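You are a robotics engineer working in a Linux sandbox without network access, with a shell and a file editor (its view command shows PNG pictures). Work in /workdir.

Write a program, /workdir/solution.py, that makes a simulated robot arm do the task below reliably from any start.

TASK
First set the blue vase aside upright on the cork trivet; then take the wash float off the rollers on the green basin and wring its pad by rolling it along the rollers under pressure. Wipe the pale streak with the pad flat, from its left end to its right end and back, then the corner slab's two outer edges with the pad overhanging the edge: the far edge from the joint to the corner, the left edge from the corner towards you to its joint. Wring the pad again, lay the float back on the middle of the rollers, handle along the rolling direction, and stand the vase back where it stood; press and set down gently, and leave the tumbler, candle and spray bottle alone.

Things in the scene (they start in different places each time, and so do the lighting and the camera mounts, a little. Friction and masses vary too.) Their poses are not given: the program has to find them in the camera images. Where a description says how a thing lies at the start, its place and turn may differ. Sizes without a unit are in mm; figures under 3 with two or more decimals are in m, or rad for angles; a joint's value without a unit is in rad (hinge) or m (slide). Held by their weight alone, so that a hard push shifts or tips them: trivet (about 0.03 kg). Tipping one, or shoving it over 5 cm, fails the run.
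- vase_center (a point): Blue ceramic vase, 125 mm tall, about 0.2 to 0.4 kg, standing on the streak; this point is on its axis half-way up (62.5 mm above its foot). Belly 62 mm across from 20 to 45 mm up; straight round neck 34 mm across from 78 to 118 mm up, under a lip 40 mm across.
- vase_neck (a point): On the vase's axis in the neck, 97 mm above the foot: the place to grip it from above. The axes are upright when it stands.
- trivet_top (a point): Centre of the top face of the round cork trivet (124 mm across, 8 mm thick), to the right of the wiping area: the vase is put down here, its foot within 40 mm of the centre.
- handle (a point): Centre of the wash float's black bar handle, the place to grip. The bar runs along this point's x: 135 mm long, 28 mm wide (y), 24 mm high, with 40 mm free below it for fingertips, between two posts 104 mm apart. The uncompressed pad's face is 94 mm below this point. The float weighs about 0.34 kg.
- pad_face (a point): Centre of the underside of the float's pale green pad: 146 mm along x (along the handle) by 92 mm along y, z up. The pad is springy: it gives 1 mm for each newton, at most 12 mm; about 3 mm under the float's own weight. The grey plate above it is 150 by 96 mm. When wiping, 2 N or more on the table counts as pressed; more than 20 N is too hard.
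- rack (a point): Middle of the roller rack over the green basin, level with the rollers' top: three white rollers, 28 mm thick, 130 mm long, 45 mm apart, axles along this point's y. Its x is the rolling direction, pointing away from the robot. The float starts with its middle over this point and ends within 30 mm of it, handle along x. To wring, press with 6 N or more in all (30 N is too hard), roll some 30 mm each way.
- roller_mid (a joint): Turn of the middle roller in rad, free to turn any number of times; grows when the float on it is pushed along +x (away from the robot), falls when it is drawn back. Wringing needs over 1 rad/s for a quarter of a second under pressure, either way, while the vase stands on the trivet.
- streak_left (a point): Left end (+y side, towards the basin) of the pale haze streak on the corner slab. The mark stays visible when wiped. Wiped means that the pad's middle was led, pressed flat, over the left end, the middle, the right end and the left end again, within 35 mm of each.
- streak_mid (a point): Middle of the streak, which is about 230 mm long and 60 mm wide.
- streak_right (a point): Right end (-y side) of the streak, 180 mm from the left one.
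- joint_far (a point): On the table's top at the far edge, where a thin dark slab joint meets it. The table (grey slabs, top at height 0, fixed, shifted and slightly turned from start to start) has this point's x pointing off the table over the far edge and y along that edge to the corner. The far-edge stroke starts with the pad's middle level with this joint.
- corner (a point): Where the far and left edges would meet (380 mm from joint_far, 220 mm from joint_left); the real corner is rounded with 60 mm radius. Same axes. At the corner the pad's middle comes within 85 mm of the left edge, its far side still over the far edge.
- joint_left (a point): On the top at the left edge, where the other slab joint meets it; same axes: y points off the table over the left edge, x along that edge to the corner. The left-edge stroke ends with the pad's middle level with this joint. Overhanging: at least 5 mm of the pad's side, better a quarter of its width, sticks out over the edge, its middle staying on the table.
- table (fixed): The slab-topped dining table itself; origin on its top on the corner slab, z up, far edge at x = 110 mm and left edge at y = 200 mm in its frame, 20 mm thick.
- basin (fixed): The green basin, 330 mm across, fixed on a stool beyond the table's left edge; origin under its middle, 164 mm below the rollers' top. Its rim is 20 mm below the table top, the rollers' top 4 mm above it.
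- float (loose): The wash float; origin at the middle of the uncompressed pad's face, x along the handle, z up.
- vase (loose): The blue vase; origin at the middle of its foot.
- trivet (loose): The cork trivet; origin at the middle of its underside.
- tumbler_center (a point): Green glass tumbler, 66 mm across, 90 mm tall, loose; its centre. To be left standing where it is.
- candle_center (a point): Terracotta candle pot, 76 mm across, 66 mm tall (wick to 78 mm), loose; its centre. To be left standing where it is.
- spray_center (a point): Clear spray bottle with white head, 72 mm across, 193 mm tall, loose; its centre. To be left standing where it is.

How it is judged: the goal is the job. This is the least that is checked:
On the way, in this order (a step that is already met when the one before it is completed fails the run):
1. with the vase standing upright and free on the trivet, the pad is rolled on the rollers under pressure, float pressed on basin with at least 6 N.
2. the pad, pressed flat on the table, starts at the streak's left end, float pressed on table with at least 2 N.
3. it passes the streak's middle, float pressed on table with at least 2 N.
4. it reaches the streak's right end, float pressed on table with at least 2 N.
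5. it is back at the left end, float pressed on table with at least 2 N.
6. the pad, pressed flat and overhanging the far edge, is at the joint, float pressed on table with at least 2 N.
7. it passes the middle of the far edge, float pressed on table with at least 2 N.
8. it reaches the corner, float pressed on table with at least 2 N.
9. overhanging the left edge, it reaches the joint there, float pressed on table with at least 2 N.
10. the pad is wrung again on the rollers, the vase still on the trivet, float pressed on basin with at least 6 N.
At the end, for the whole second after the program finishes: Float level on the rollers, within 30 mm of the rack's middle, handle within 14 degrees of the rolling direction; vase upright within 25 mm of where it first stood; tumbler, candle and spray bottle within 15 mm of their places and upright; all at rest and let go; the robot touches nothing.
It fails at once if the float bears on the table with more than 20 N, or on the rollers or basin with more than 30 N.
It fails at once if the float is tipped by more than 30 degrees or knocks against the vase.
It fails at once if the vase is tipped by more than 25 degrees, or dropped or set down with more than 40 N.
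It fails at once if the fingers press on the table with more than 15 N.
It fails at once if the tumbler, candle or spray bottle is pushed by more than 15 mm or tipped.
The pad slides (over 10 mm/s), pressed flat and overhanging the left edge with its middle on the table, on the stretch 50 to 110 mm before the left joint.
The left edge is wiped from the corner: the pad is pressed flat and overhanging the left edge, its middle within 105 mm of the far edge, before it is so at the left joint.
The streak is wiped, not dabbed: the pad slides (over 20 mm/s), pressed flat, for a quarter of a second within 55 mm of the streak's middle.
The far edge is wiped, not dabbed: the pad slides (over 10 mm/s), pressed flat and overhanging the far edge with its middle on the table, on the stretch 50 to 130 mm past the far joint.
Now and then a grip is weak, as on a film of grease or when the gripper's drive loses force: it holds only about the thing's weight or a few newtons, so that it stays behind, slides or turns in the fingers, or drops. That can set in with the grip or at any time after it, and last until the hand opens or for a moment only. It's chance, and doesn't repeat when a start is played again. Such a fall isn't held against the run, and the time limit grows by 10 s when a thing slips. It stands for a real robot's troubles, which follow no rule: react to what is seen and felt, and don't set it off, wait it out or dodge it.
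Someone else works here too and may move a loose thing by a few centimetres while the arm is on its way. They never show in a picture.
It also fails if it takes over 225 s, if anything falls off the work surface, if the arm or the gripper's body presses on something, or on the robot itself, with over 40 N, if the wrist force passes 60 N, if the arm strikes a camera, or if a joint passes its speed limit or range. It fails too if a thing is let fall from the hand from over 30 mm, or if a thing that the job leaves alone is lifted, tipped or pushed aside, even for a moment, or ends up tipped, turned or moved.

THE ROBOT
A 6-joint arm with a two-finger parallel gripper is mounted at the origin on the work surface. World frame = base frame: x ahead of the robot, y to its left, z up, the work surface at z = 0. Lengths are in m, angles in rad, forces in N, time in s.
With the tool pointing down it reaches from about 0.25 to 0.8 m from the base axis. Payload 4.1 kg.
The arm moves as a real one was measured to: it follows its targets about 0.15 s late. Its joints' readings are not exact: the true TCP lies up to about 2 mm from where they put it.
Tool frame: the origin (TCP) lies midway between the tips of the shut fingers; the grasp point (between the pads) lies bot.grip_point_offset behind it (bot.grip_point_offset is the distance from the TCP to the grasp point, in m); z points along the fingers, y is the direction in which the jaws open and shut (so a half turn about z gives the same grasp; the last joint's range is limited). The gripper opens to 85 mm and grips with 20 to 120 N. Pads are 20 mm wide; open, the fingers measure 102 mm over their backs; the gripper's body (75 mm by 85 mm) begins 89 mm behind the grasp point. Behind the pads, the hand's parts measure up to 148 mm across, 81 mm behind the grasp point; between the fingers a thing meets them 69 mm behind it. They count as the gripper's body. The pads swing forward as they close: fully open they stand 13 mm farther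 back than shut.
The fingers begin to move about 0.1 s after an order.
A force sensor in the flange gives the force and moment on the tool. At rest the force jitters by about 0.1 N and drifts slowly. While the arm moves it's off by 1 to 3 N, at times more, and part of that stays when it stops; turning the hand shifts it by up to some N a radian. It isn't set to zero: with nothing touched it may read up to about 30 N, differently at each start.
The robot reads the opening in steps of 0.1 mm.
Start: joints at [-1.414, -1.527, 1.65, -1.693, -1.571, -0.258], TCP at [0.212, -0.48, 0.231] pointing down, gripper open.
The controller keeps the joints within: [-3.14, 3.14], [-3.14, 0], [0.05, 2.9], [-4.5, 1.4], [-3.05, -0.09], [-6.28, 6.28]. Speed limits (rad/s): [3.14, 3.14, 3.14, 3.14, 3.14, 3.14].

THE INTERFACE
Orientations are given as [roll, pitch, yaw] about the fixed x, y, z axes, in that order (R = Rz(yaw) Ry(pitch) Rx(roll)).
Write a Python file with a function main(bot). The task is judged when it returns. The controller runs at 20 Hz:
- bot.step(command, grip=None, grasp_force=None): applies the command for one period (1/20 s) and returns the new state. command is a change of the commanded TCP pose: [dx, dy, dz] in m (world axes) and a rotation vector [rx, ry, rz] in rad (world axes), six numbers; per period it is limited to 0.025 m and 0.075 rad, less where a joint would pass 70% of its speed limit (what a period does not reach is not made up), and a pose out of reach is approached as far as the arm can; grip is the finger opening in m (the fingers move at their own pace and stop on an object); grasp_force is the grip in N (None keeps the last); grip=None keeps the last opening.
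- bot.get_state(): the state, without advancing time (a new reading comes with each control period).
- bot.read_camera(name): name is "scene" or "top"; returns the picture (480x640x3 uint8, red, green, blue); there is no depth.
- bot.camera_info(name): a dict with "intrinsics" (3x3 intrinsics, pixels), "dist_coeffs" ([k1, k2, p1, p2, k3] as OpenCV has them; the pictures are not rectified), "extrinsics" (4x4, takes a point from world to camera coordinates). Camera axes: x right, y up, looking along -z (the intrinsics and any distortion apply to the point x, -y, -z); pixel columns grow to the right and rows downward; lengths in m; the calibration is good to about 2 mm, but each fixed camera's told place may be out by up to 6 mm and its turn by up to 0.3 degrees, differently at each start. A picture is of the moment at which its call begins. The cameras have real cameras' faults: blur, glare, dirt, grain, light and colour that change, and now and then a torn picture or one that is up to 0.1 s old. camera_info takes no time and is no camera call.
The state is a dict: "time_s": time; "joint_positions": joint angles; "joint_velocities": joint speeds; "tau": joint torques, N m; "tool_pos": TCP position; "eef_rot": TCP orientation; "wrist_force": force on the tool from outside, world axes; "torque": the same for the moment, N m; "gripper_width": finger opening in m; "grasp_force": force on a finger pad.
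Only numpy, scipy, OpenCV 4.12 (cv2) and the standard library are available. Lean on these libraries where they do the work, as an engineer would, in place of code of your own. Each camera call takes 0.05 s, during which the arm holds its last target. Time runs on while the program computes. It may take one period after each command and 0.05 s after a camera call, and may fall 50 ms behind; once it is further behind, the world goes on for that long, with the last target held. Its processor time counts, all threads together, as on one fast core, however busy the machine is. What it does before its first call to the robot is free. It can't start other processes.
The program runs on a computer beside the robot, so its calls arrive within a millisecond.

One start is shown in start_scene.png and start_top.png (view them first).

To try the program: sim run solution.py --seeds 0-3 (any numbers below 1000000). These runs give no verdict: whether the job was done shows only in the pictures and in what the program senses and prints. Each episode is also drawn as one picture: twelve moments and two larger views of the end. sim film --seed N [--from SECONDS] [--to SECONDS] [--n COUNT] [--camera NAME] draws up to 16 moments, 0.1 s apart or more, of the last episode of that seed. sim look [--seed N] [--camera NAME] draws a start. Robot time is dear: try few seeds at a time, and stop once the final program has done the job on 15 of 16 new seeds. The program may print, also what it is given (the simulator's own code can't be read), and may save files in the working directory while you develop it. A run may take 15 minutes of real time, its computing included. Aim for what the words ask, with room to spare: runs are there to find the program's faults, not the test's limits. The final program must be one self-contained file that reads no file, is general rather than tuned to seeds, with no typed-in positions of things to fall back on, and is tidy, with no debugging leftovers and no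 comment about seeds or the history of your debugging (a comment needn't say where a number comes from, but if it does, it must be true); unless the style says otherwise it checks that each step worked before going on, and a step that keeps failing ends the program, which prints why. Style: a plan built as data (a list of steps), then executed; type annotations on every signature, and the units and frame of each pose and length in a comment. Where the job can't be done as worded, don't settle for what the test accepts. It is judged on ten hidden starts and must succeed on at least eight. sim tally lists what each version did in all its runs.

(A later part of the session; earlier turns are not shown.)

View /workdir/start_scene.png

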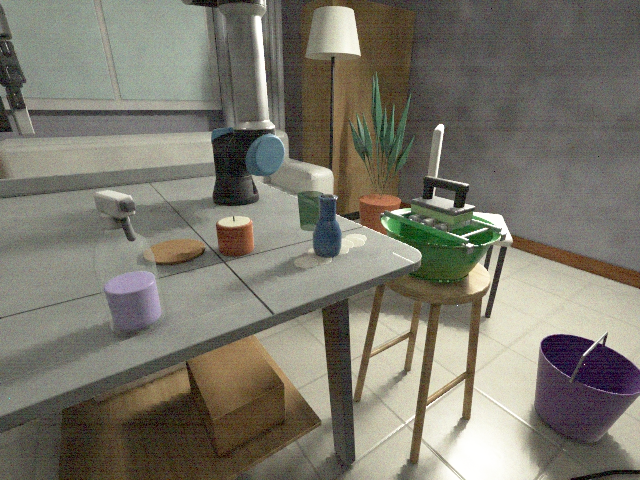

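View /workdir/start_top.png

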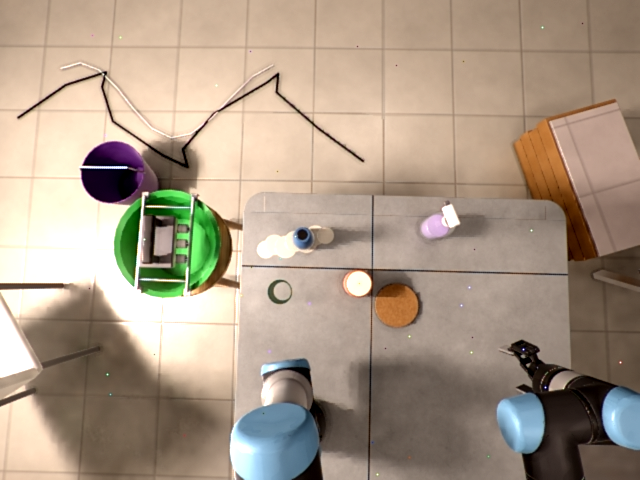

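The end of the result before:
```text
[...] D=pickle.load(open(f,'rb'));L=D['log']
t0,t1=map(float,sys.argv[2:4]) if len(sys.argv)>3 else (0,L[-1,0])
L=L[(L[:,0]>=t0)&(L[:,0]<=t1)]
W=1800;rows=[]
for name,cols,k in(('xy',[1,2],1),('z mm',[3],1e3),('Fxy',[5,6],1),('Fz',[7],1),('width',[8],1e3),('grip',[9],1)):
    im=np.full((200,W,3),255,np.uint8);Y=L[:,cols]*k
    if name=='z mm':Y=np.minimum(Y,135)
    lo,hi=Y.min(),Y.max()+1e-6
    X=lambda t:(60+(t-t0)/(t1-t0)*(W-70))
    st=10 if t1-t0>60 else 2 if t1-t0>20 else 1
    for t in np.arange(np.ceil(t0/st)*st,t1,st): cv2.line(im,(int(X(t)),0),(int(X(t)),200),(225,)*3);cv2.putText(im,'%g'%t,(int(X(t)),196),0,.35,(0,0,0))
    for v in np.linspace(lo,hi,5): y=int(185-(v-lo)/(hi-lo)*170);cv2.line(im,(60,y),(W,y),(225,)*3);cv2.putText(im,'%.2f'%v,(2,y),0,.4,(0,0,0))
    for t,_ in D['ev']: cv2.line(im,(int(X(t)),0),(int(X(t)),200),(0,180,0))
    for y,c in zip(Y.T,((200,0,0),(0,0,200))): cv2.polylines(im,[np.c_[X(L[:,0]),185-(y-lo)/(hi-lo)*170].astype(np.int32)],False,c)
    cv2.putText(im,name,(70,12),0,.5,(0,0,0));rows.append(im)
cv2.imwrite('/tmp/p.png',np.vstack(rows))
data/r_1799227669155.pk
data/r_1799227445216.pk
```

```bash
cd /workdir && python3 -c "
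import pickle,glob
for f in sorted(glob.glob('data/r_*'))[-2:]:
    D=pickle.load(open(f,'rb'));print(f,D['log'][-1,0]);print(D['ev'][-6:])
"; sim film --seed 2 --from 145 --to 156 --n 4 --camera top;  sim film --seed 2 --from 146 --to 154 --n 4 --camera scene; python3 dev/plot.py -1 132 165
```

```text
data/r_1799227445216.pk 126.325
[(100.1917, 'the path passes within 0 mm of the ends and middle of the edges'), (118.575, 'try 1 failed: the float has slipped'), (126.325, 'try 2 failed: the float is not seen standing'), (126.325, 'try 3 failed: the float is not seen standing'), (126.325, 'try 4 failed: the float is not seen standing'), (126.325, 'STOPPED: could not wipe the far and left edges in 4 tries, for the reasons above')]
data/r_1799227669155.pk 189.8083
[(171.925, 'try 2 failed: the vase is no longer between the fingers'), (180.8167, 'the vase has been moved by 11 mm'), (180.8167, 'try 3 failed: the vase is no longer between the fingers'), (189.8083, 'the vase has been moved by 11 mm'), (189.8083, 'try 4 failed: the vase is no longer between the fingers'), (189.8083, 'STOPPED: could not stand the vase where it stood in 4 tries, for the reasons above')]
picture: /workdir/pics/part_6_2.png
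picture: /workdir/pics/part_7_2.png
```

View /workdir/pics/part_6_2.png

View /workdir/pics/part_7_2.png

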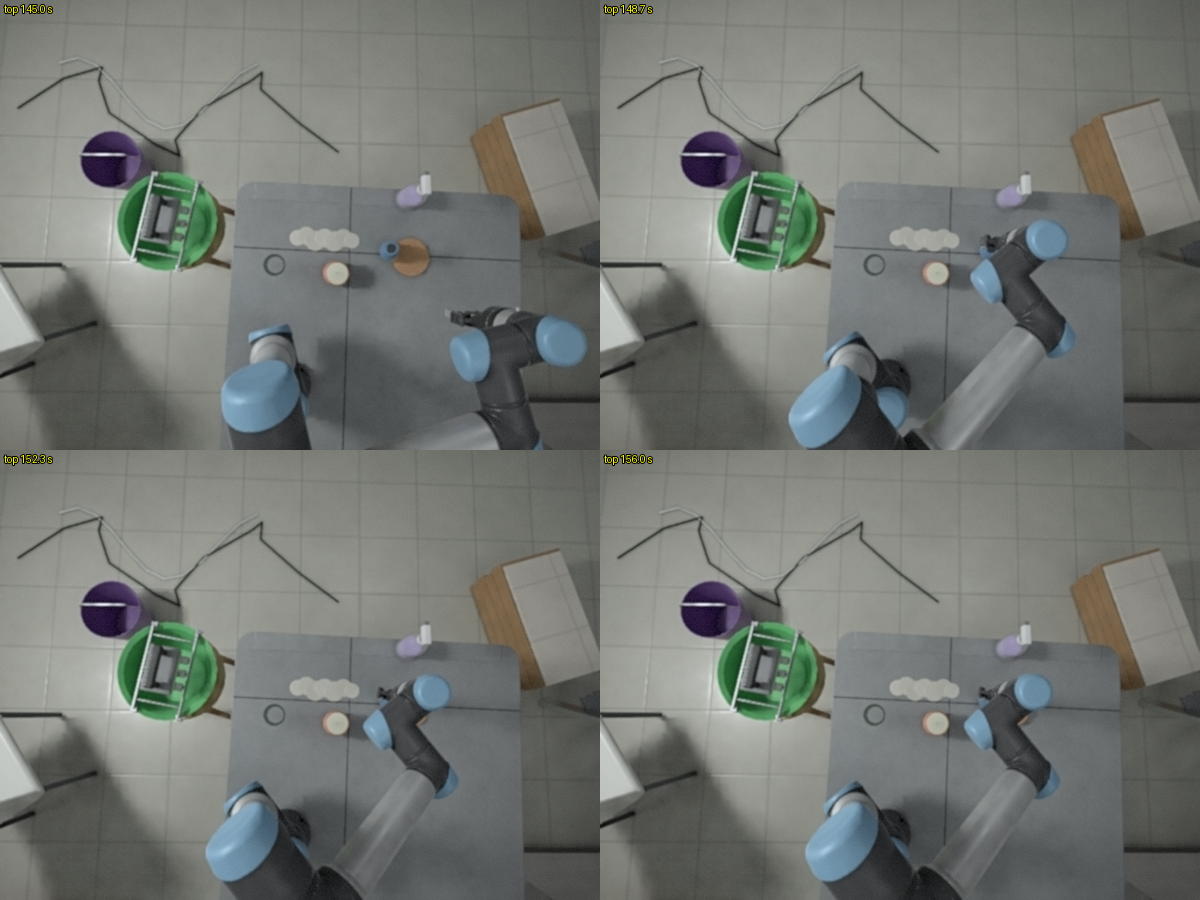

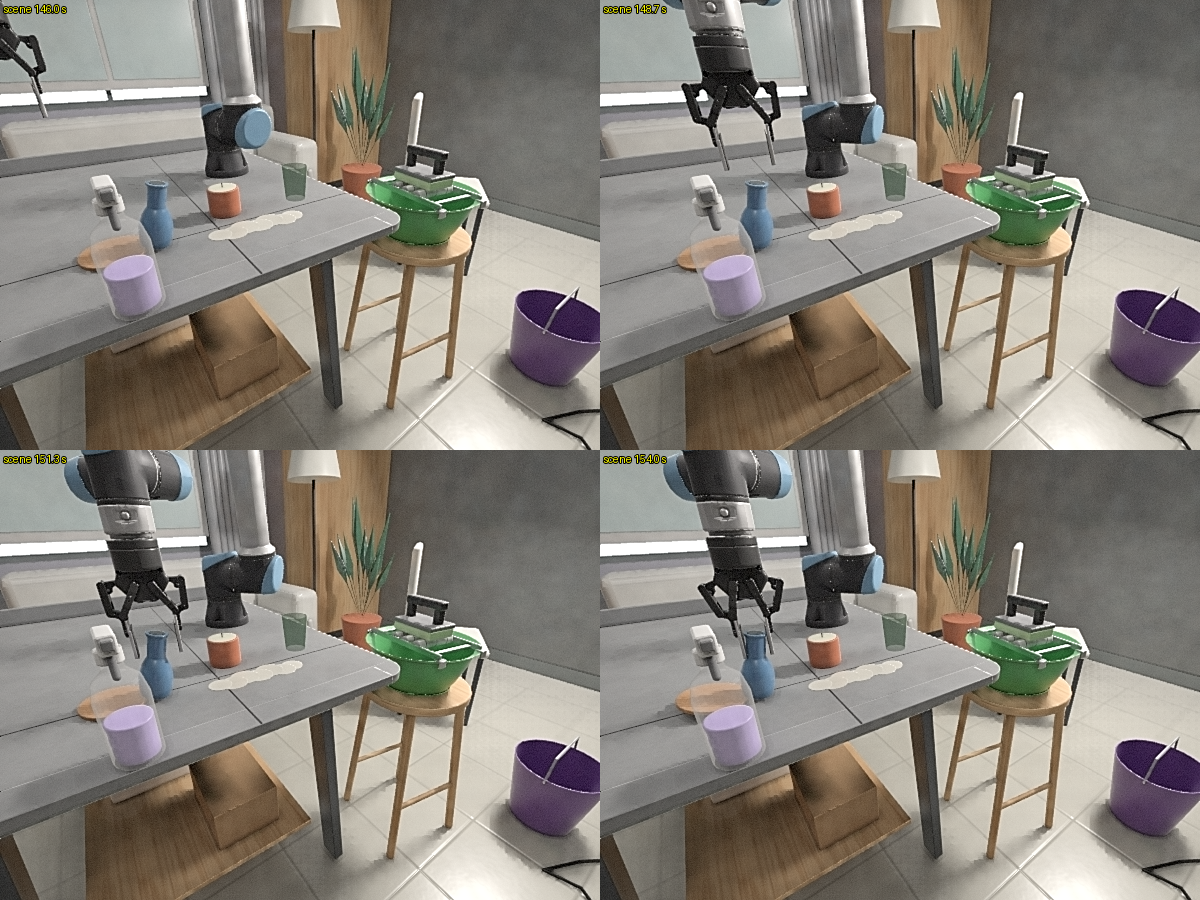

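```bash
cd /workdir && python3 -c "
import pickle,glob,numpy as np
for f in sorted(glob.glob('data/r_*')):
    D=pickle.load(open(f,'rb'));L=D['log']
    w=L[:,8]*1e3;g=L[:,9]
    m=g>28
    e=np.flatnonzero(np.diff(np.r_[0,m,0]))
    print(f[-9:],[ '%.1f/%.1f/%.1f g%.0f'%(w[a+14],np.median(w[a+14:b-6]),w[b-6],np.median(g[a:b])) for a,b in zip(e[::2],e[1::2]) if b-a>25])
"
```

```text
962115.pk ['36.7/36.6/36.6 g40']
108823.pk ['36.7/36.6/36.6 g40', '24.4/24.4/24.4 g82', '24.4/24.4/24.4 g82', '24.4/24.4/24.4 g81']
279666.pk ['36.7/36.6/36.6 g40', '24.5/24.5/24.5 g80', '36.7/36.6/36.6 g40']
555066.pk ['36.7/36.7/36.7 g40', '24.5/24.5/24.5 g80', '36.7/36.6/36.6 g40']
569013.pk ['36.7/36.6/36.6 g40', '24.5/24.5/24.5 g79', '36.7/36.6/36.6 g40']
569143.pk ['36.7/36.7/36.7 g40', '24.5/24.5/24.5 g80', '36.7/36.7/36.7 g40']
588081.pk ['36.8/36.7/36.7 g40', '23.7/23.7/23.7 g86', '24.5/24.5/24.5 g80', '36.6/36.6/36.6 g40']
759595.pk ['36.7/36.6/36.6 g40', '24.6/24.6/24.5 g80', '36.7/36.7/36.7 g40']
768018.pk ['36.8/36.7/36.7 g40', '24.5/24.5/24.5 g80', '36.7/36.7/36.7 g40']
770253.pk ['36.8/36.7/36.7 g40', '24.5/24.5/24.5 g80', '36.8/36.7/36.7 g40']
772210.pk ['36.8/36.7/36.7 g40', '24.6/24.6/24.6 g79', '36.8/36.7/36.7 g40']
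965195.pk ['36.8/36.7/36.7 g40', '36.7/36.6/36.6 g40', '24.5/24.5/24.5 g80']
445216.pk ['36.8/36.7/36.7 g40', '24.5/24.5/24.5 g80', '24.6/24.6/24.6 g80']
669155.pk ['36.8/36.7/36.7 g40', '24.5/24.5/24.5 g79', '24.5/24.5/24.5 g80', '24.5/24.5/24.5 g80']
```

```bash
cd /workdir && PYTHONPATH=dev python3 - <<'E'
from ed import R
R('''        """Sink to a TCP height [m]; True if the wrist's z reading passed `force` [N] on the way."""
        while self.to_height(height, speed, lambda: self.state["wrist_force"][2] > force, 30.0):
            if self.force()[2] > force - 1.5:
                return True
        return False
''','''        """Sink to a TCP height [m]; True if the wrist's z reading passed `force` [N] on the way.
        The reading errs in motion, so it has to last at rest or to come back several times."""
        for _ in range(4):
            if not self.to_height(height, speed, lambda: self.state["wrist_force"][2] > force, 30.0):
                return False
            if self.force()[2] > force - 1.5:
                break
        return True
''')
R('0.125, 0.036, 40.0','0.125, 0.0367, 40.0')
R('0.106, 0.024, 80.0','0.106, 0.0245, 80.0')
R('''        self.held_width = 0.0  # [m]
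''','')
R('''        state = self.arm.state
        return (abs(state["gripper_width"] - self.held_width) > 0.002
                or state["grasp_force"] < 0.7 * GRIPS[self.held].force)
''','''        state, grip = self.arm.state, GRIPS[self.held]
        return (abs(state["gripper_width"] - grip.width) > 0.0025
                or state["grasp_force"] < 0.7 * grip.force)
''')
R('''        self.held, self.held_width = name, self.arm.state["gripper_width"]
        if abs(self.held_width - grip.width) > 0.006:
            raise StepFailed(f"the fingers closed to {1000 * self.held_width:.0f} mm on the {name}")
        if self.grip_is_off():
            raise StepFailed(f"the grip on the {name} is weak")
        self.lift()
''','''        width, force = self.arm.state["gripper_width"], self.arm.state["grasp_force"]
        if not -0.003 < width - grip.width < 0.010 or force < 0.7 * grip.force:  # wider if it leans
            self.arm.set_fingers(OPENING, 0.05, grip.force)
            raise StepFailed(f"the fingers closed on the {name} to {1000 * width:.0f} mm "
                             f"with {force:.0f} N")
        self.held = name
        self.lift()
''')
R('rest + 0.004, 0.012, free + 4.0','rest + 0.004, 0.006, free + 4.0')
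E
grep -n held_width solution.py; cat > dev/iA.py <<'E'
import sys;sys.path.insert(0,'/workdir/dev')
import inject
main=inject.make([('set the vase on the trivet','carry',0.6,0.2),('stand the vase where it stood','carry',0.75,None)])
E
sim run dev/iA.py --seeds 2
```

```text
seed 2: ran (168.41 s, 7.81 s of it while the program computed)
  peaks (forces smoothed over 0.04 s; joint_speed as a share of its limit): {'wrist_N': 25.05, 'joint_speed': 0.4}; upsets: ['trivet was moved 19 mm at 37.6 s']
  printed:
       0.0 s  survey the scene
       7.4 s  set the vase on the trivet
    INJECT 18.3 ('set the vase on the trivet', 'carry', 0.6, 0.2)
      18.9 s  try 1 failed: the vase has slipped
      39.4 s  the trivet has been moved by 21 mm
      48.1 s  the vase stands 8 mm from its place
      48.1 s  wring the pad
      69.7 s  pressed with 9.8 N at the start, 10.3 N at the end
      69.7 s  find the streak
      69.7 s  wipe the streak
      69.7 s  the path passes within 2 mm of the ends and middle of the streak
      87.6 s  pressed with 7.4 N at the start, 6.9 N at the end
      87.6 s  wipe the far and left edges
      87.6 s  the path passes within 0 mm of the ends and middle of the edges
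     105.7 s  pressed with 8.3 N at the start, 7.3 N at the end
     105.7 s  wring the pad again
     117.9 s  pressed with 9.2 N at the start, 10.3 N at the end
     117.9 s  lay the float on the rollers
     126.7 s  the float stands 2 mm from its place
     126.7 s  stand the vase where it stood
    INJECT 135.7083 ('stand the vase where it stood', 'carry', 0.75, None)
     136.3 s  try 1 failed: the vase has slipped
     166.4 s  the vase stands 5 mm from its place
     166.4 s  done
    stops [19, 136]
    /workdir/data/r_1799228385257.pk moved {'vase': 5.4, 'trivet': 19.5, 'tumbler': 0.0, 'candle': 0.0, 'spray': 0.0, 'float': 2.6}
seed 2 drawn, picture: /workdir/pics/film_112_2.png
1 run
```

```bash
cd /workdir && python3 dev/plot.py -1 132 167
```

View /tmp/p.png

View /workdir/pics/film_112_2.png

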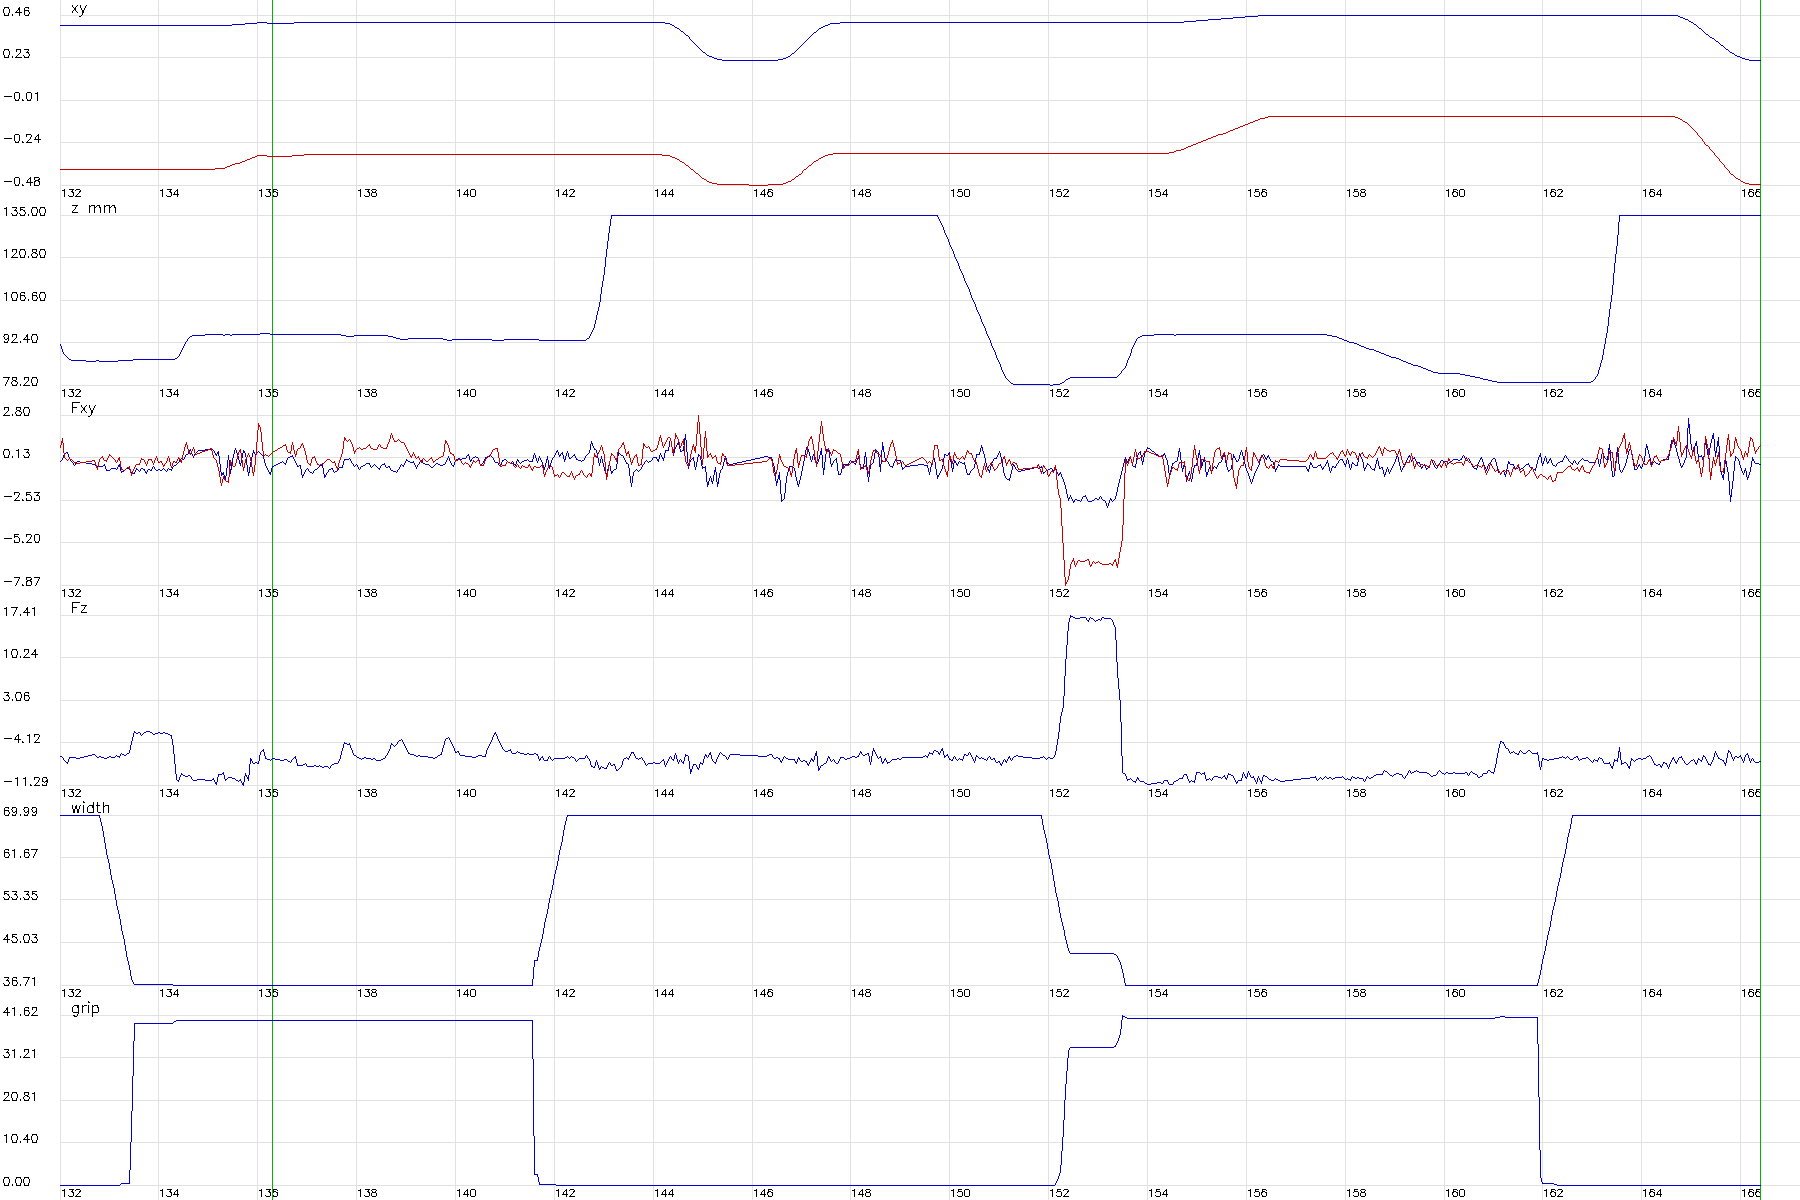

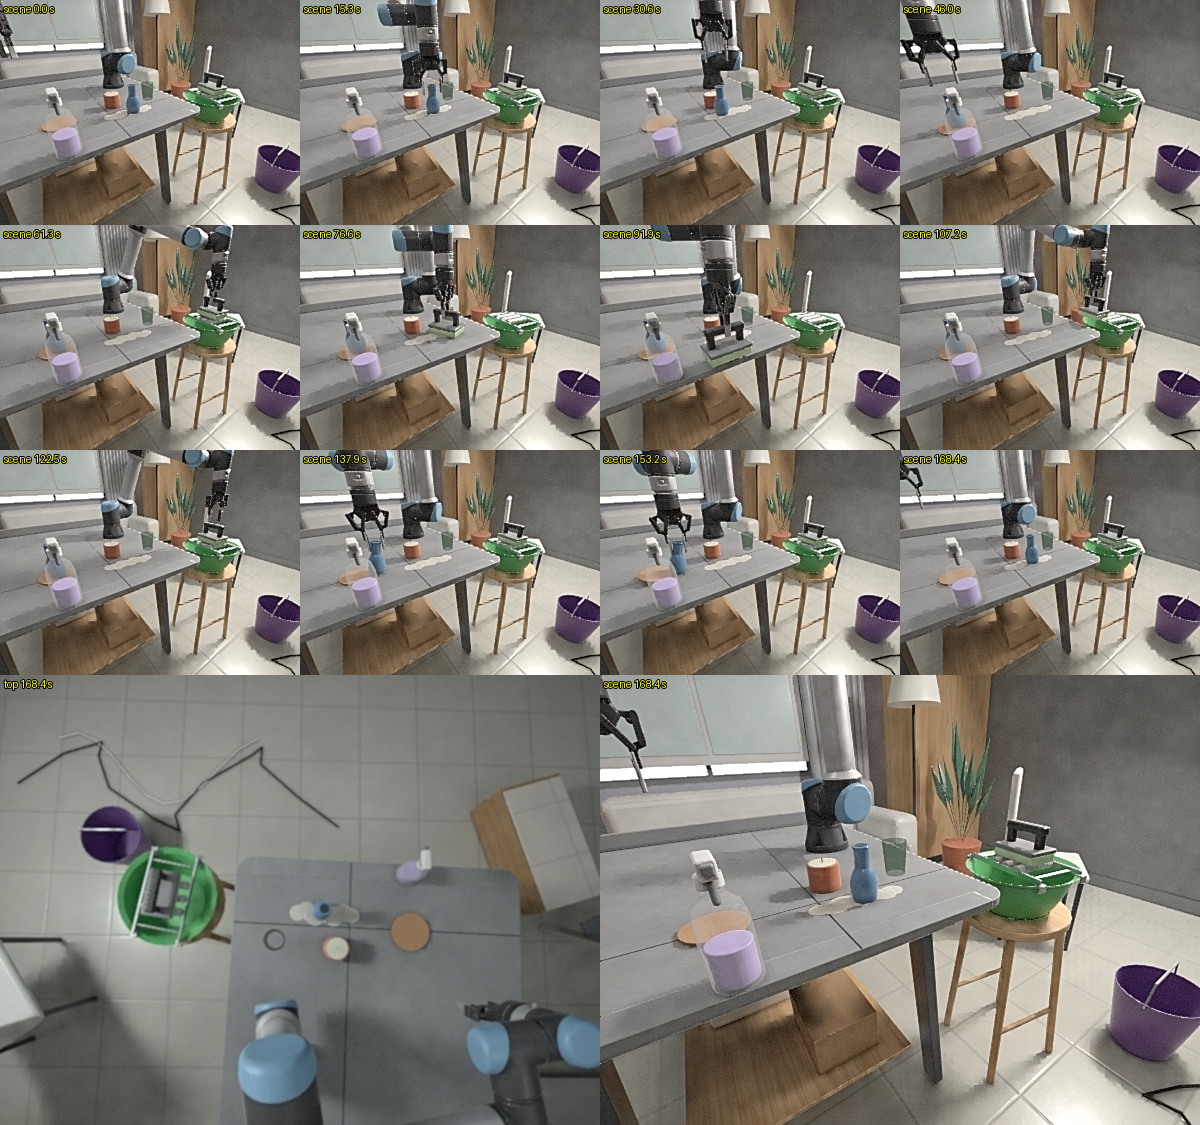

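```bash
cd /workdir && awk 'length>100{print FILENAME": "FNR": "length}' solution.py; python3 - <<'E'
import ast,re
src=open('solution.py').read();t=ast.parse(src)
for n in ast.walk(t):
    if isinstance(n,ast.FunctionDef):
        miss=[a.arg for a in n.args.args+n.args.kwonlyargs+[x for x in (n.args.vararg,n.args.kwarg) if x] if a.annotation is None and a.arg!='self']
        if miss or n.returns is None: print('annot',n.name,miss)
names=set()
for n in ast.walk(t):
    if isinstance(n,(ast.FunctionDef,ast.ClassDef)): names.add(n.name)
    if isinstance(n,ast.Name) and isinstance(n.ctx,ast.Store): names.add(n.id)
    if isinstance(n,ast.Attribute) and isinstance(n.ctx,ast.Store): names.add(n.attr)
    if isinstance(n,ast.alias): names.add(n.asname or n.name)
print([x for x in names if len(re.findall(r'\b%s\b'%re.escape(x),src))<2])
print(re.findall(r'(?i).*(?:seed|debug|open\().*',src))
E
sim tally | tail -20
```

```text
solution.py: 298: 101
solution.py: 434: 102
solution.py: 504: 101
solution.py: 620: 101
solution.py: 699: 101
solution.py: 791: 101
solution.py: 856: 103
solution.py: 929: 102
['main']
[]
version 1, dev/grab.py: 2 runs, on seeds 0-1; peak wrist force 0 N, highest fall 0 mm, largest shift of a thing to be left alone 0 mm
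version 2, dev/grab.py: 24 runs, on seeds 0-23; peak wrist force 0 N, highest fall 0 mm, largest shift of a thing to be left alone 0 mm
version 3, dev/grab2.py: 1 runs, on seeds 12; peak wrist force 0 N, highest fall 0 mm, largest shift of a thing to be left alone 0 mm
version 4, dev/grab3.py: 8 runs, on seeds 9,11,22,24-28; peak wrist force 1 N, highest fall 0 mm, largest shift of a thing to be left alone 0 mm
version 5, dev/wrap.py: 11 runs, on seeds 0,11,16,19,21,116,118,139,149; peak wrist force 8 N, highest fall 0 mm, largest shift of a thing to be left alone 328 mm
version 6, dev/grab.py: 60 runs, on seeds 100-159; peak wrist force 0 N, highest fall 0 mm, largest shift of a thing to be left alone 0 mm
version 7, dev/iA.py: 1 runs, on seeds 1; peak wrist force 7 N, highest fall 11 mm, largest shift of a thing to be left alone 365 mm
version 8, dev/iB.py: 1 runs, on seeds 2; peak wrist force 9 N, highest fall 13 mm, largest shift of a thing to be left alone 192 mm
version 9, dev/iA.py: 2 runs, on seeds 2; peak wrist force 6 N, highest fall 0 mm, largest shift of a thing to be left alone 304 mm
version 10, dev/iA.py: 1 runs, on seeds 2; peak wrist force 27 N, highest fall 9 mm, largest shift of a thing to be left alone 235 mm
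version 11, dev/iA.py: 1 runs, on seeds 2; peak wrist force 25 N, highest fall 8 mm, largest shift of a thing to be left alone 5 mm
The program as it stands hasn't run.
```

```bash
cd /workdir && PYTHONPATH=dev python3 - <<'E'
from ed import R
R('''    def find(name: str, centre: Array, reach: Sequence[float], taken: Sequence[Array] = ()) -> Array:
''','''    def find(name: str, centre: Array, reach: Sequence[float],
             taken: Sequence[Array] = ()) -> Array:
''')
R('''            offset = np.abs(turned(to_world(pose, [other.ahead, 0]) - poses[..., :2], -poses[..., 3]))
            outside = np.maximum(offset - [bulk.half_length, bulk.half_width], 0)
''','''            offset = turned(to_world(pose, [other.ahead, 0]) - poses[..., :2], -poses[..., 3])
            outside = np.maximum(np.abs(offset) - [bulk.half_length, bulk.half_width], 0)
''')
R('''    path = cheapest_path(poses, 1 + common + straying(np.abs(sideways))[:, None], to_enter, to_leave)
''','''    cost = 1 + common + straying(np.abs(sideways))[:, None]
    path = cheapest_path(poses, cost, to_enter, to_leave)
''')
R('''        for _ in range(4):
            if not self.to_height(height, speed, lambda: self.state["wrist_force"][2] > force, 30.0):
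''','''        for _ in range(4):
            if not self.to_height(height, speed, lambda: self.recent_lift[-1] > force, 30.0):
''')
R('''            self.first_match[name] = {view.camera: view.scores(MODELS[name], pose) for view in views}
''','''            self.first_match[name] = {v.camera: v.scores(MODELS[name], pose) for v in views}
''')
R('''        return [replace(bulk, bottom=bulk.bottom + up, top=bulk.top + up) for bulk in (*HAND, *more)]
''','''        return [replace(b, bottom=b.bottom + up, top=b.top + up) for b in (*HAND, *more)]
''')
R('''"""Take the held thing to hang above a goal pose: round the other things, or else over them."""''','''"""Take the held thing to hang above a goal pose: round the others, or else over them."""''')
R('''        return centre + outward / np.linalg.norm(outward) * (TRIVET_RADIUS + VASE_FOOT_RADIUS + 0.004)
''','''        distance = TRIVET_RADIUS + VASE_FOOT_RADIUS + 0.004  # [m]
        return centre + distance * outward / np.linalg.norm(outward)
''')
E
awk 'length>100{print FNR": "length}' solution.py; sim run solution.py --seeds 200-203
```

```text
seed 200: ran (149.09 s, 7.24 s of it while the program computed)
  peaks (forces smoothed over 0.04 s; joint_speed as a share of its limit): {'wrist_N': 6.69, 'joint_speed': 0.38}
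  printed:
       0.0 s  survey the scene
       7.3 s  set the vase on the trivet
      23.0 s  try 1 failed: the vase has slipped
      48.4 s  the vase stands 1 mm from its place
      48.4 s  wring the pad
      69.5 s  pressed with 9.2 N at the start, 9.8 N at the end
      69.5 s  find the streak
      69.5 s  wipe the streak
      69.5 s  the path passes within 59 mm of the ends and middle of the streak
      83.5 s  pressed with 7.9 N at the start, 6.6 N at the end
      83.5 s  wipe the far and left edges
      83.5 s  the path passes within 0 mm of the ends and middle of the edges
     102.0 s  pressed with 7.6 N at the start, 7.6 N at the end
     102.0 s  wring the pad again
     114.4 s  pressed with 10.3 N at the start, 9.2 N at the end
     114.4 s  lay the float on the rollers
     123.2 s  the float stands 1 mm from its place
     123.2 s  stand the vase where it stood
     147.1 s  the vase stands 2 mm from its place
     147.1 s  NOT DONE AS WORDED: something in the way kept the pad 59 mm from part of the streak
seed 201: ran (147.18 s, 7.03 s of it while the program computed)
  peaks (forces smoothed over 0.04 s; joint_speed as a share of its limit): {'wrist_N': 6.55, 'joint_speed': 0.37}
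  printed:
       0.0 s  survey the scene
       7.3 s  set the vase on the trivet
      21.6 s  try 1 failed: the vase has slipped
      46.5 s  the vase stands 1 mm from its place
      46.5 s  wring the pad
      67.6 s  pressed with 9.7 N at the start, 10.2 N at the end
      67.6 s  find the streak
      67.6 s  wipe the streak
      67.6 s  the path passes within 0 mm of the ends and middle of the streak
      84.0 s  pressed with 7.0 N at the start, 7.7 N at the end
      84.0 s  wipe the far and left edges
      84.0 s  the path passes within 0 mm of the ends and middle of the edges
     101.8 s  pressed with 7.8 N at the start, 7.9 N at the end
     101.8 s  wring the pad again
     114.2 s  pressed with 9.9 N at the start, 9.3 N at the end
     114.2 s  lay the float on the rollers
     123.0 s  the float stands 2 mm from its place
     123.0 s  stand the vase where it stood
     145.2 s  the vase stands 3 mm from its place
     145.2 s  done
seed 202: ran (129.09 s, 7.09 s of it while the program computed)
  peaks (forces smoothed over 0.04 s; joint_speed as a share of its limit): {'wrist_N': 6.88, 'joint_speed': 0.42}
  printed:
       0.0 s  survey the scene
       7.3 s  set the vase on the trivet
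      28.6 s  the vase stands 3 mm from its place
      28.6 s  wring the pad
      49.0 s  pressed with 9.2 N at the start, 9.8 N at the end
      49.0 s  find the streak
      49.0 s  wipe the streak
      49.0 s  the path passes within 6 mm of the ends and middle of the streak
      66.6 s  pressed with 8.2 N at the start, 6.4 N at the end
      66.6 s  wipe the far and left edges
      66.6 s  the path passes within 0 mm of the ends and middle of the edges
      84.8 s  pressed with 7.1 N at the start, 7.1 N at the end
      84.8 s  wring the pad again
      97.1 s  pressed with 8.7 N at the start, 8.7 N at the end
      97.1 s  lay the float on the rollers
     106.0 s  the float stands 4 mm from its place
     106.0 s  stand the vase where it stood
     127.1 s  the vase stands 3 mm from its place
     127.1 s  done
seed 203: ran (129.87 s, 6.72 s of it while the program computed)
  peaks (forces smoothed over 0.04 s; joint_speed as a share of its limit): {'wrist_N': 7.01, 'joint_speed': 0.45}; upsets: ['trivet was moved 23 mm at 18.9 s']
  printed:
       0.0 s  survey the scene
       7.2 s  set the vase on the trivet
      20.6 s  the trivet has been moved by 23 mm
      29.6 s  the vase stands 2 mm from its place
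      29.6 s  wring the pad
      51.1 s  pressed with 9.8 N at the start, 9.6 N at the end
      51.1 s  find the streak
      51.1 s  wipe the streak
      51.1 s  the path passes within 0 mm of the ends and middle of the streak
      67.2 s  pressed with 7.0 N at the start, 8.1 N at the end
      67.2 s  wipe the far and left edges
      67.2 s  the path passes within 0 mm of the ends and middle of the edges
      85.2 s  pressed with 6.9 N at the start, 7.4 N at the end
      85.2 s  wring the pad again
      97.2 s  pressed with 9.4 N at the start, 9.8 N at the end
      97.2 s  lay the float on the rollers
     106.0 s  the float stands 1 mm from its place
     106.0 s  stand the vase where it stood
     127.9 s  the vase stands 2 mm from its place
     127.9 s  done
seed 200 drawn, picture: /workdir/pics/film_116_200.png
seed 201 drawn, picture: /workdir/pics/film_116_201.png
seed 202 drawn, picture: /workdir/pics/film_116_202.png
seed 203 drawn, picture: /workdir/pics/film_116_203.png
4 run
```

View /workdir/pics/film_116_200.png

View /workdir/pics/film_116_201.png

```bash
cd /workdir && sim film --seed 200 --from 20 --to 26 --n 4 --camera scene; sim film --seed 201 --from 19 --to 24 --n 4 --camera scene; sim film --seed 200 --from 71 --to 83 --n 4 --camera top; sim look --seed 200 --camera top
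```

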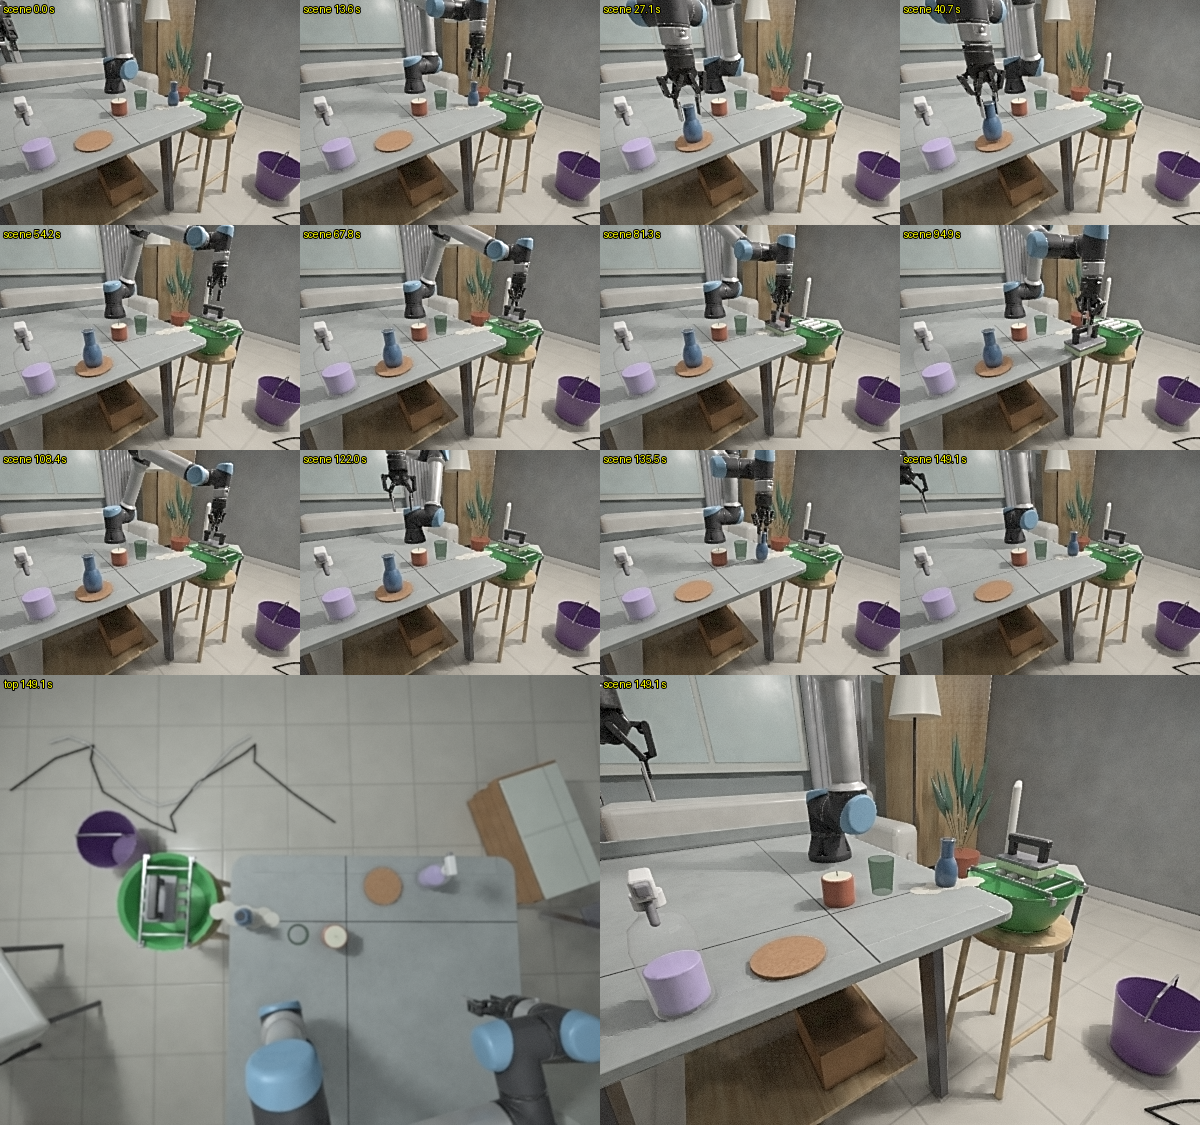

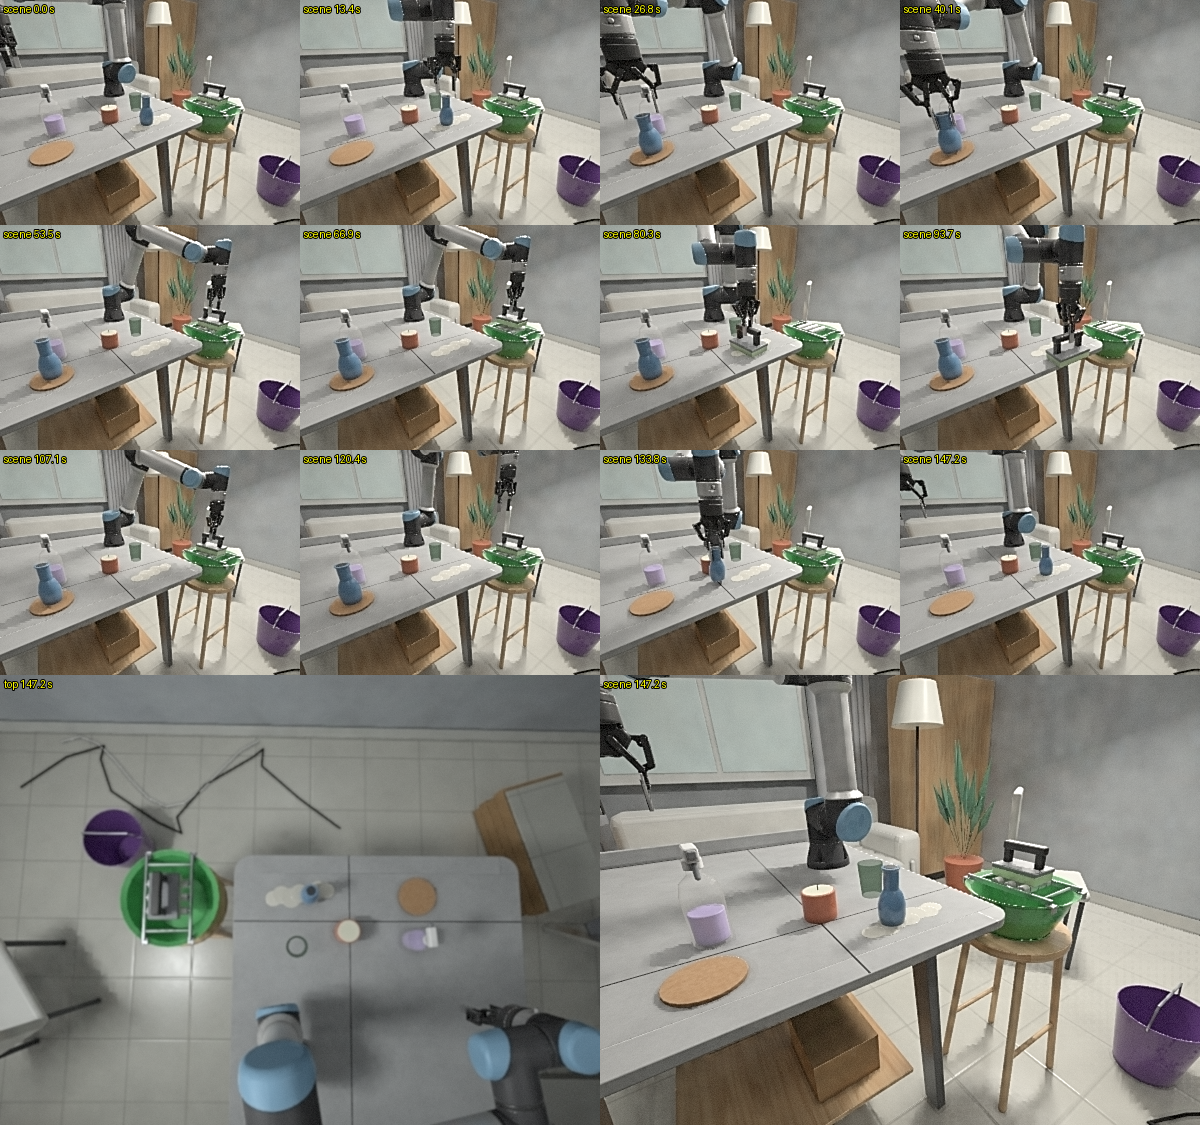

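```text
picture: /workdir/pics/part_8_200.png
picture: /workdir/pics/part_9_201.png
picture: /workdir/pics/part_10_200.png
picture: /workdir/pics/look_19.png
```

View /workdir/pics/part_10_200.png

```bash
cd /workdir && cat dev/chk.py dev/offplan.py; ls data | head -30; cat > dev/short.py <<'E'
import sys;sys.path.insert(0,'/workdir/dev');sys.path.insert(0,'/workdir')
import wrap,solution as S
def main(bot):
    S.PLAN[2:]=[];S.TRIES=1
    wrap.main(bot)
E
sim run dev/short.py --seeds 200-201
```

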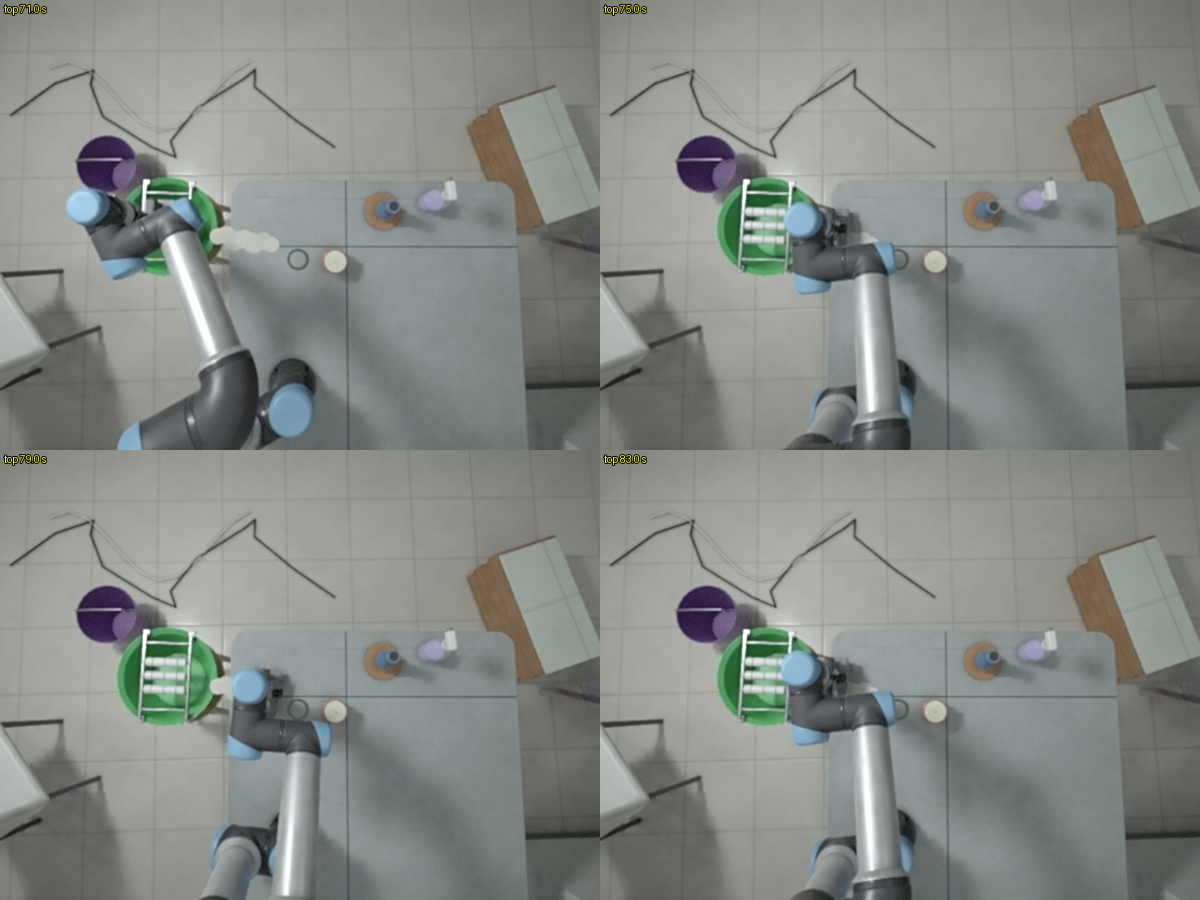

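```text
from rl import *
cols=[]
for a in sys.argv[1:]:
    D=load(a);sh=D['shots'];ins=[s for s in sh if s['by']=='inspect'];st=D['poses']['streak'];P=[s for s in sh if s['by']=='find_streak'][0]['poses']
    it=[(MODELS['streak'],st,(255,0,0))]+[(MODELS[n],P[n],(0,0,255)) for n in('tumbler','candle')]
    def enh(im): 
        lo=np.percentile(im,25);return np.clip((im.astype(float)-lo*.8)*255/(255-lo*.8),0,255).astype(np.uint8)
    c=[s for s in sh if s['by']=='check_grip' and s['held']=='vase'];off=(.097-.0188)*Z
    cols.append(np.vstack([enh(crop(V(D,ins[0]),st[:3],60,it,440)),enh(crop(V(D,ins[1]),st[:3],70,it,440)),np.hstack([crop(V(D,s),s['tcp'][:3]-off[:3]+[0,0,.07],45,[(MODELS['vase'],s['tcp']-off,(255,0,0))],440)[:,110:330] for s in (c[0],c[-1])])]))
cv2.imwrite('/tmp/a.png',np.hstack(cols))
from off import *
import solution as S
R=pickle.load(open('/tmp/R.pk','rb'))
class FB:
    grip_point_offset=.0188
def job(i):
    j=Job.__new__(Job);j.poses=R[i][0];j.bot=FB();j.top,j.scene=R[i][4];j.misses={};j.msg=[];j.report=j.msg.append;j.glance=lambda:[];return j
def run(i):
    j=job(i);P=j.poses;paths=[];t=time.time()
    H=lambda p,h:p+(h-p[2])*Z
    def carry(name,a,b):
        obs=j.obstacles("vase","trivet") if name=='vase' else j.obstacles()
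        for h in CARRY_HEIGHTS:
            p=plan_carry(H(a,h),H(b,h),j.bulks(name),obs,P['table'])
            if p is not None:break
        j.msg.append(f"c{'HIGH' if h>.1 else ''} {room(p,j.bulks(name),obs).min()*1e3:.0f}");paths.append((p,(200,200,200) if name=='float' else (255,0,0),name))
    a=j.with_free_fingers(P['vase']);home=P['vase'];b=j.with_free_fingers(H(P['trivet'],.008));carry('vase',a,b)
    j.msg.append('f %.0f %.0f'%tuple(1e3*room(q[None],j.hand_bulks('vase',OPEN_FINGERS),j.obstacles('vase'))[0] for q in(a,b)))
    P['vase']=b;cur=[P['rack']]
    def rub(st):
        carry('float',cur[0],st[0][0]);cur[0]=st[-1][-1];paths.append((st[0],(0,160,0),'float'));j.msg.append(f"room {room(st[0],j.bulks('float'),j.obstacles()).min()*1e3:.0f}")
    rub(j.streak_strokes());rub(j.edge_strokes());carry('float',cur[0],P['rack'])
    im=np.full((300,470,3),255,np.uint8);px=lambda p:np.stack([(.5-p[...,1])*500,(.78-p[...,0])*500],-1).round().astype(np.int32)
    T=P['table'];cv2.polylines(im,[px(to_world(T,[[-.5,.2],[.11,.2],[.11,-.7]]))],False,(0,0,0));cv2.polylines(im,[px(to_world(T,[[-.11,.2],[-.11,-.18],[.11,-.18]]))],False,(0,0,0))
    for p,c,n in paths:
        cv2.polylines(im,[px(p)],False,c)
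        if c==(0,160,0):
            for q in p[np.linspace(0,len(p)-1,6).astype(int)]: cv2.polylines(im,[px(to_world(q,[[.075,.048],[-.075,.048],[-.075,-.048],[.075,-.048]]))],True,c)
    for p,b in j.obstacles(): cv2.circle(im,px(to_world(p,[b.ahead,0])).tolist(),int(b.radius*500),(0,0,255))
    for y in(-.09,0,.09): cv2.circle(im,px(to_world(P['streak'],[0,y])).tolist(),3,(255,0,255),-1)
    cv2.putText(im,str(i),(5,20),0,.7,(0,0,0),2)
    return im,f"{i} {time.time()-t:.1f}s "+' ; '.join(j.msg).replace('the path passes within','').replace(' mm of the ends and middle of the','')
if __name__=='__main__':
    O=Pool(4).map(run,range(len(R)))
    for im,m in O:print(m)
    sel=[int(a) for a in sys.argv[1:]] or range(24)
    cv2.imwrite('/tmp/b.png',np.vstack([np.hstack([O[k][0] for k in sel[r:r+4]]) for r in range(0,len(sel),4)]))
g_1799222419184.npz
g_1799222419412.npz
g_1799222425677.npz
g_1799222426351.npz
g_1799222429719.npz
g_1799222429855.npz
g_1799222435022.npz
g_1799222436029.npz
g_1799222439331.npz
g_1799222439423.npz
g_1799222444305.npz
g_1799222445885.npz
g_1799222449224.npz
g_1799222449236.npz
g_1799222454111.npz
g_1799222455564.npz
g_1799222458862.npz
g_1799222459454.npz
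g_1799222463210.npz
g_1799222465754.npz
g_1799222469055.npz
g_1799222469371.npz
g_1799222471893.npz
g_1799222473718.npz
g_9100.npz
g_9101.npz
g_9102.npz
g_9103.npz
g_9104.npz
g_9105.npz
seed 200: ran (24.48 s, 5.78 s of it while the program computed)
  peaks (forces smoothed over 0.04 s; joint_speed as a share of its limit): {'wrist_N': 4.96, 'joint_speed': 0.33}
  printed:
       0.0 s  survey the scene
       7.4 s  set the vase on the trivet
      23.0 s  try 1 failed: the vase has slipped
      23.0 s  STOPPED: could not set the vase on the trivet in 1 tries, for the reasons above
    stops []
    /workdir/data/r_1799229148617.pk moved {'vase': 0.0, 'trivet': 0.0, 'tumbler': 0.0, 'candle': 0.0, 'spray': 0.0, 'float': 0.0}
seed 201: ran (31.84 s, 5.94 s of it while the program computed)
  peaks (forces smoothed over 0.04 s; joint_speed as a share of its limit): {'wrist_N': 4.61, 'joint_speed': 0.35}
  printed:
       0.0 s  survey the scene
       7.4 s  set the vase on the trivet
      29.8 s  the vase stands 3 mm from its place
      29.8 s  done
    stops []
    /workdir/data/r_1799229158213.pk moved {'vase': 354.5, 'trivet': 0.7, 'tumbler': 0.0, 'candle': 0.0, 'spray': 0.5, 'float': 0.5}
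seed 200 drawn, picture: /workdir/pics/film_118_200.png
seed 201 drawn, picture: /workdir/pics/film_118_201.png
2 run
```

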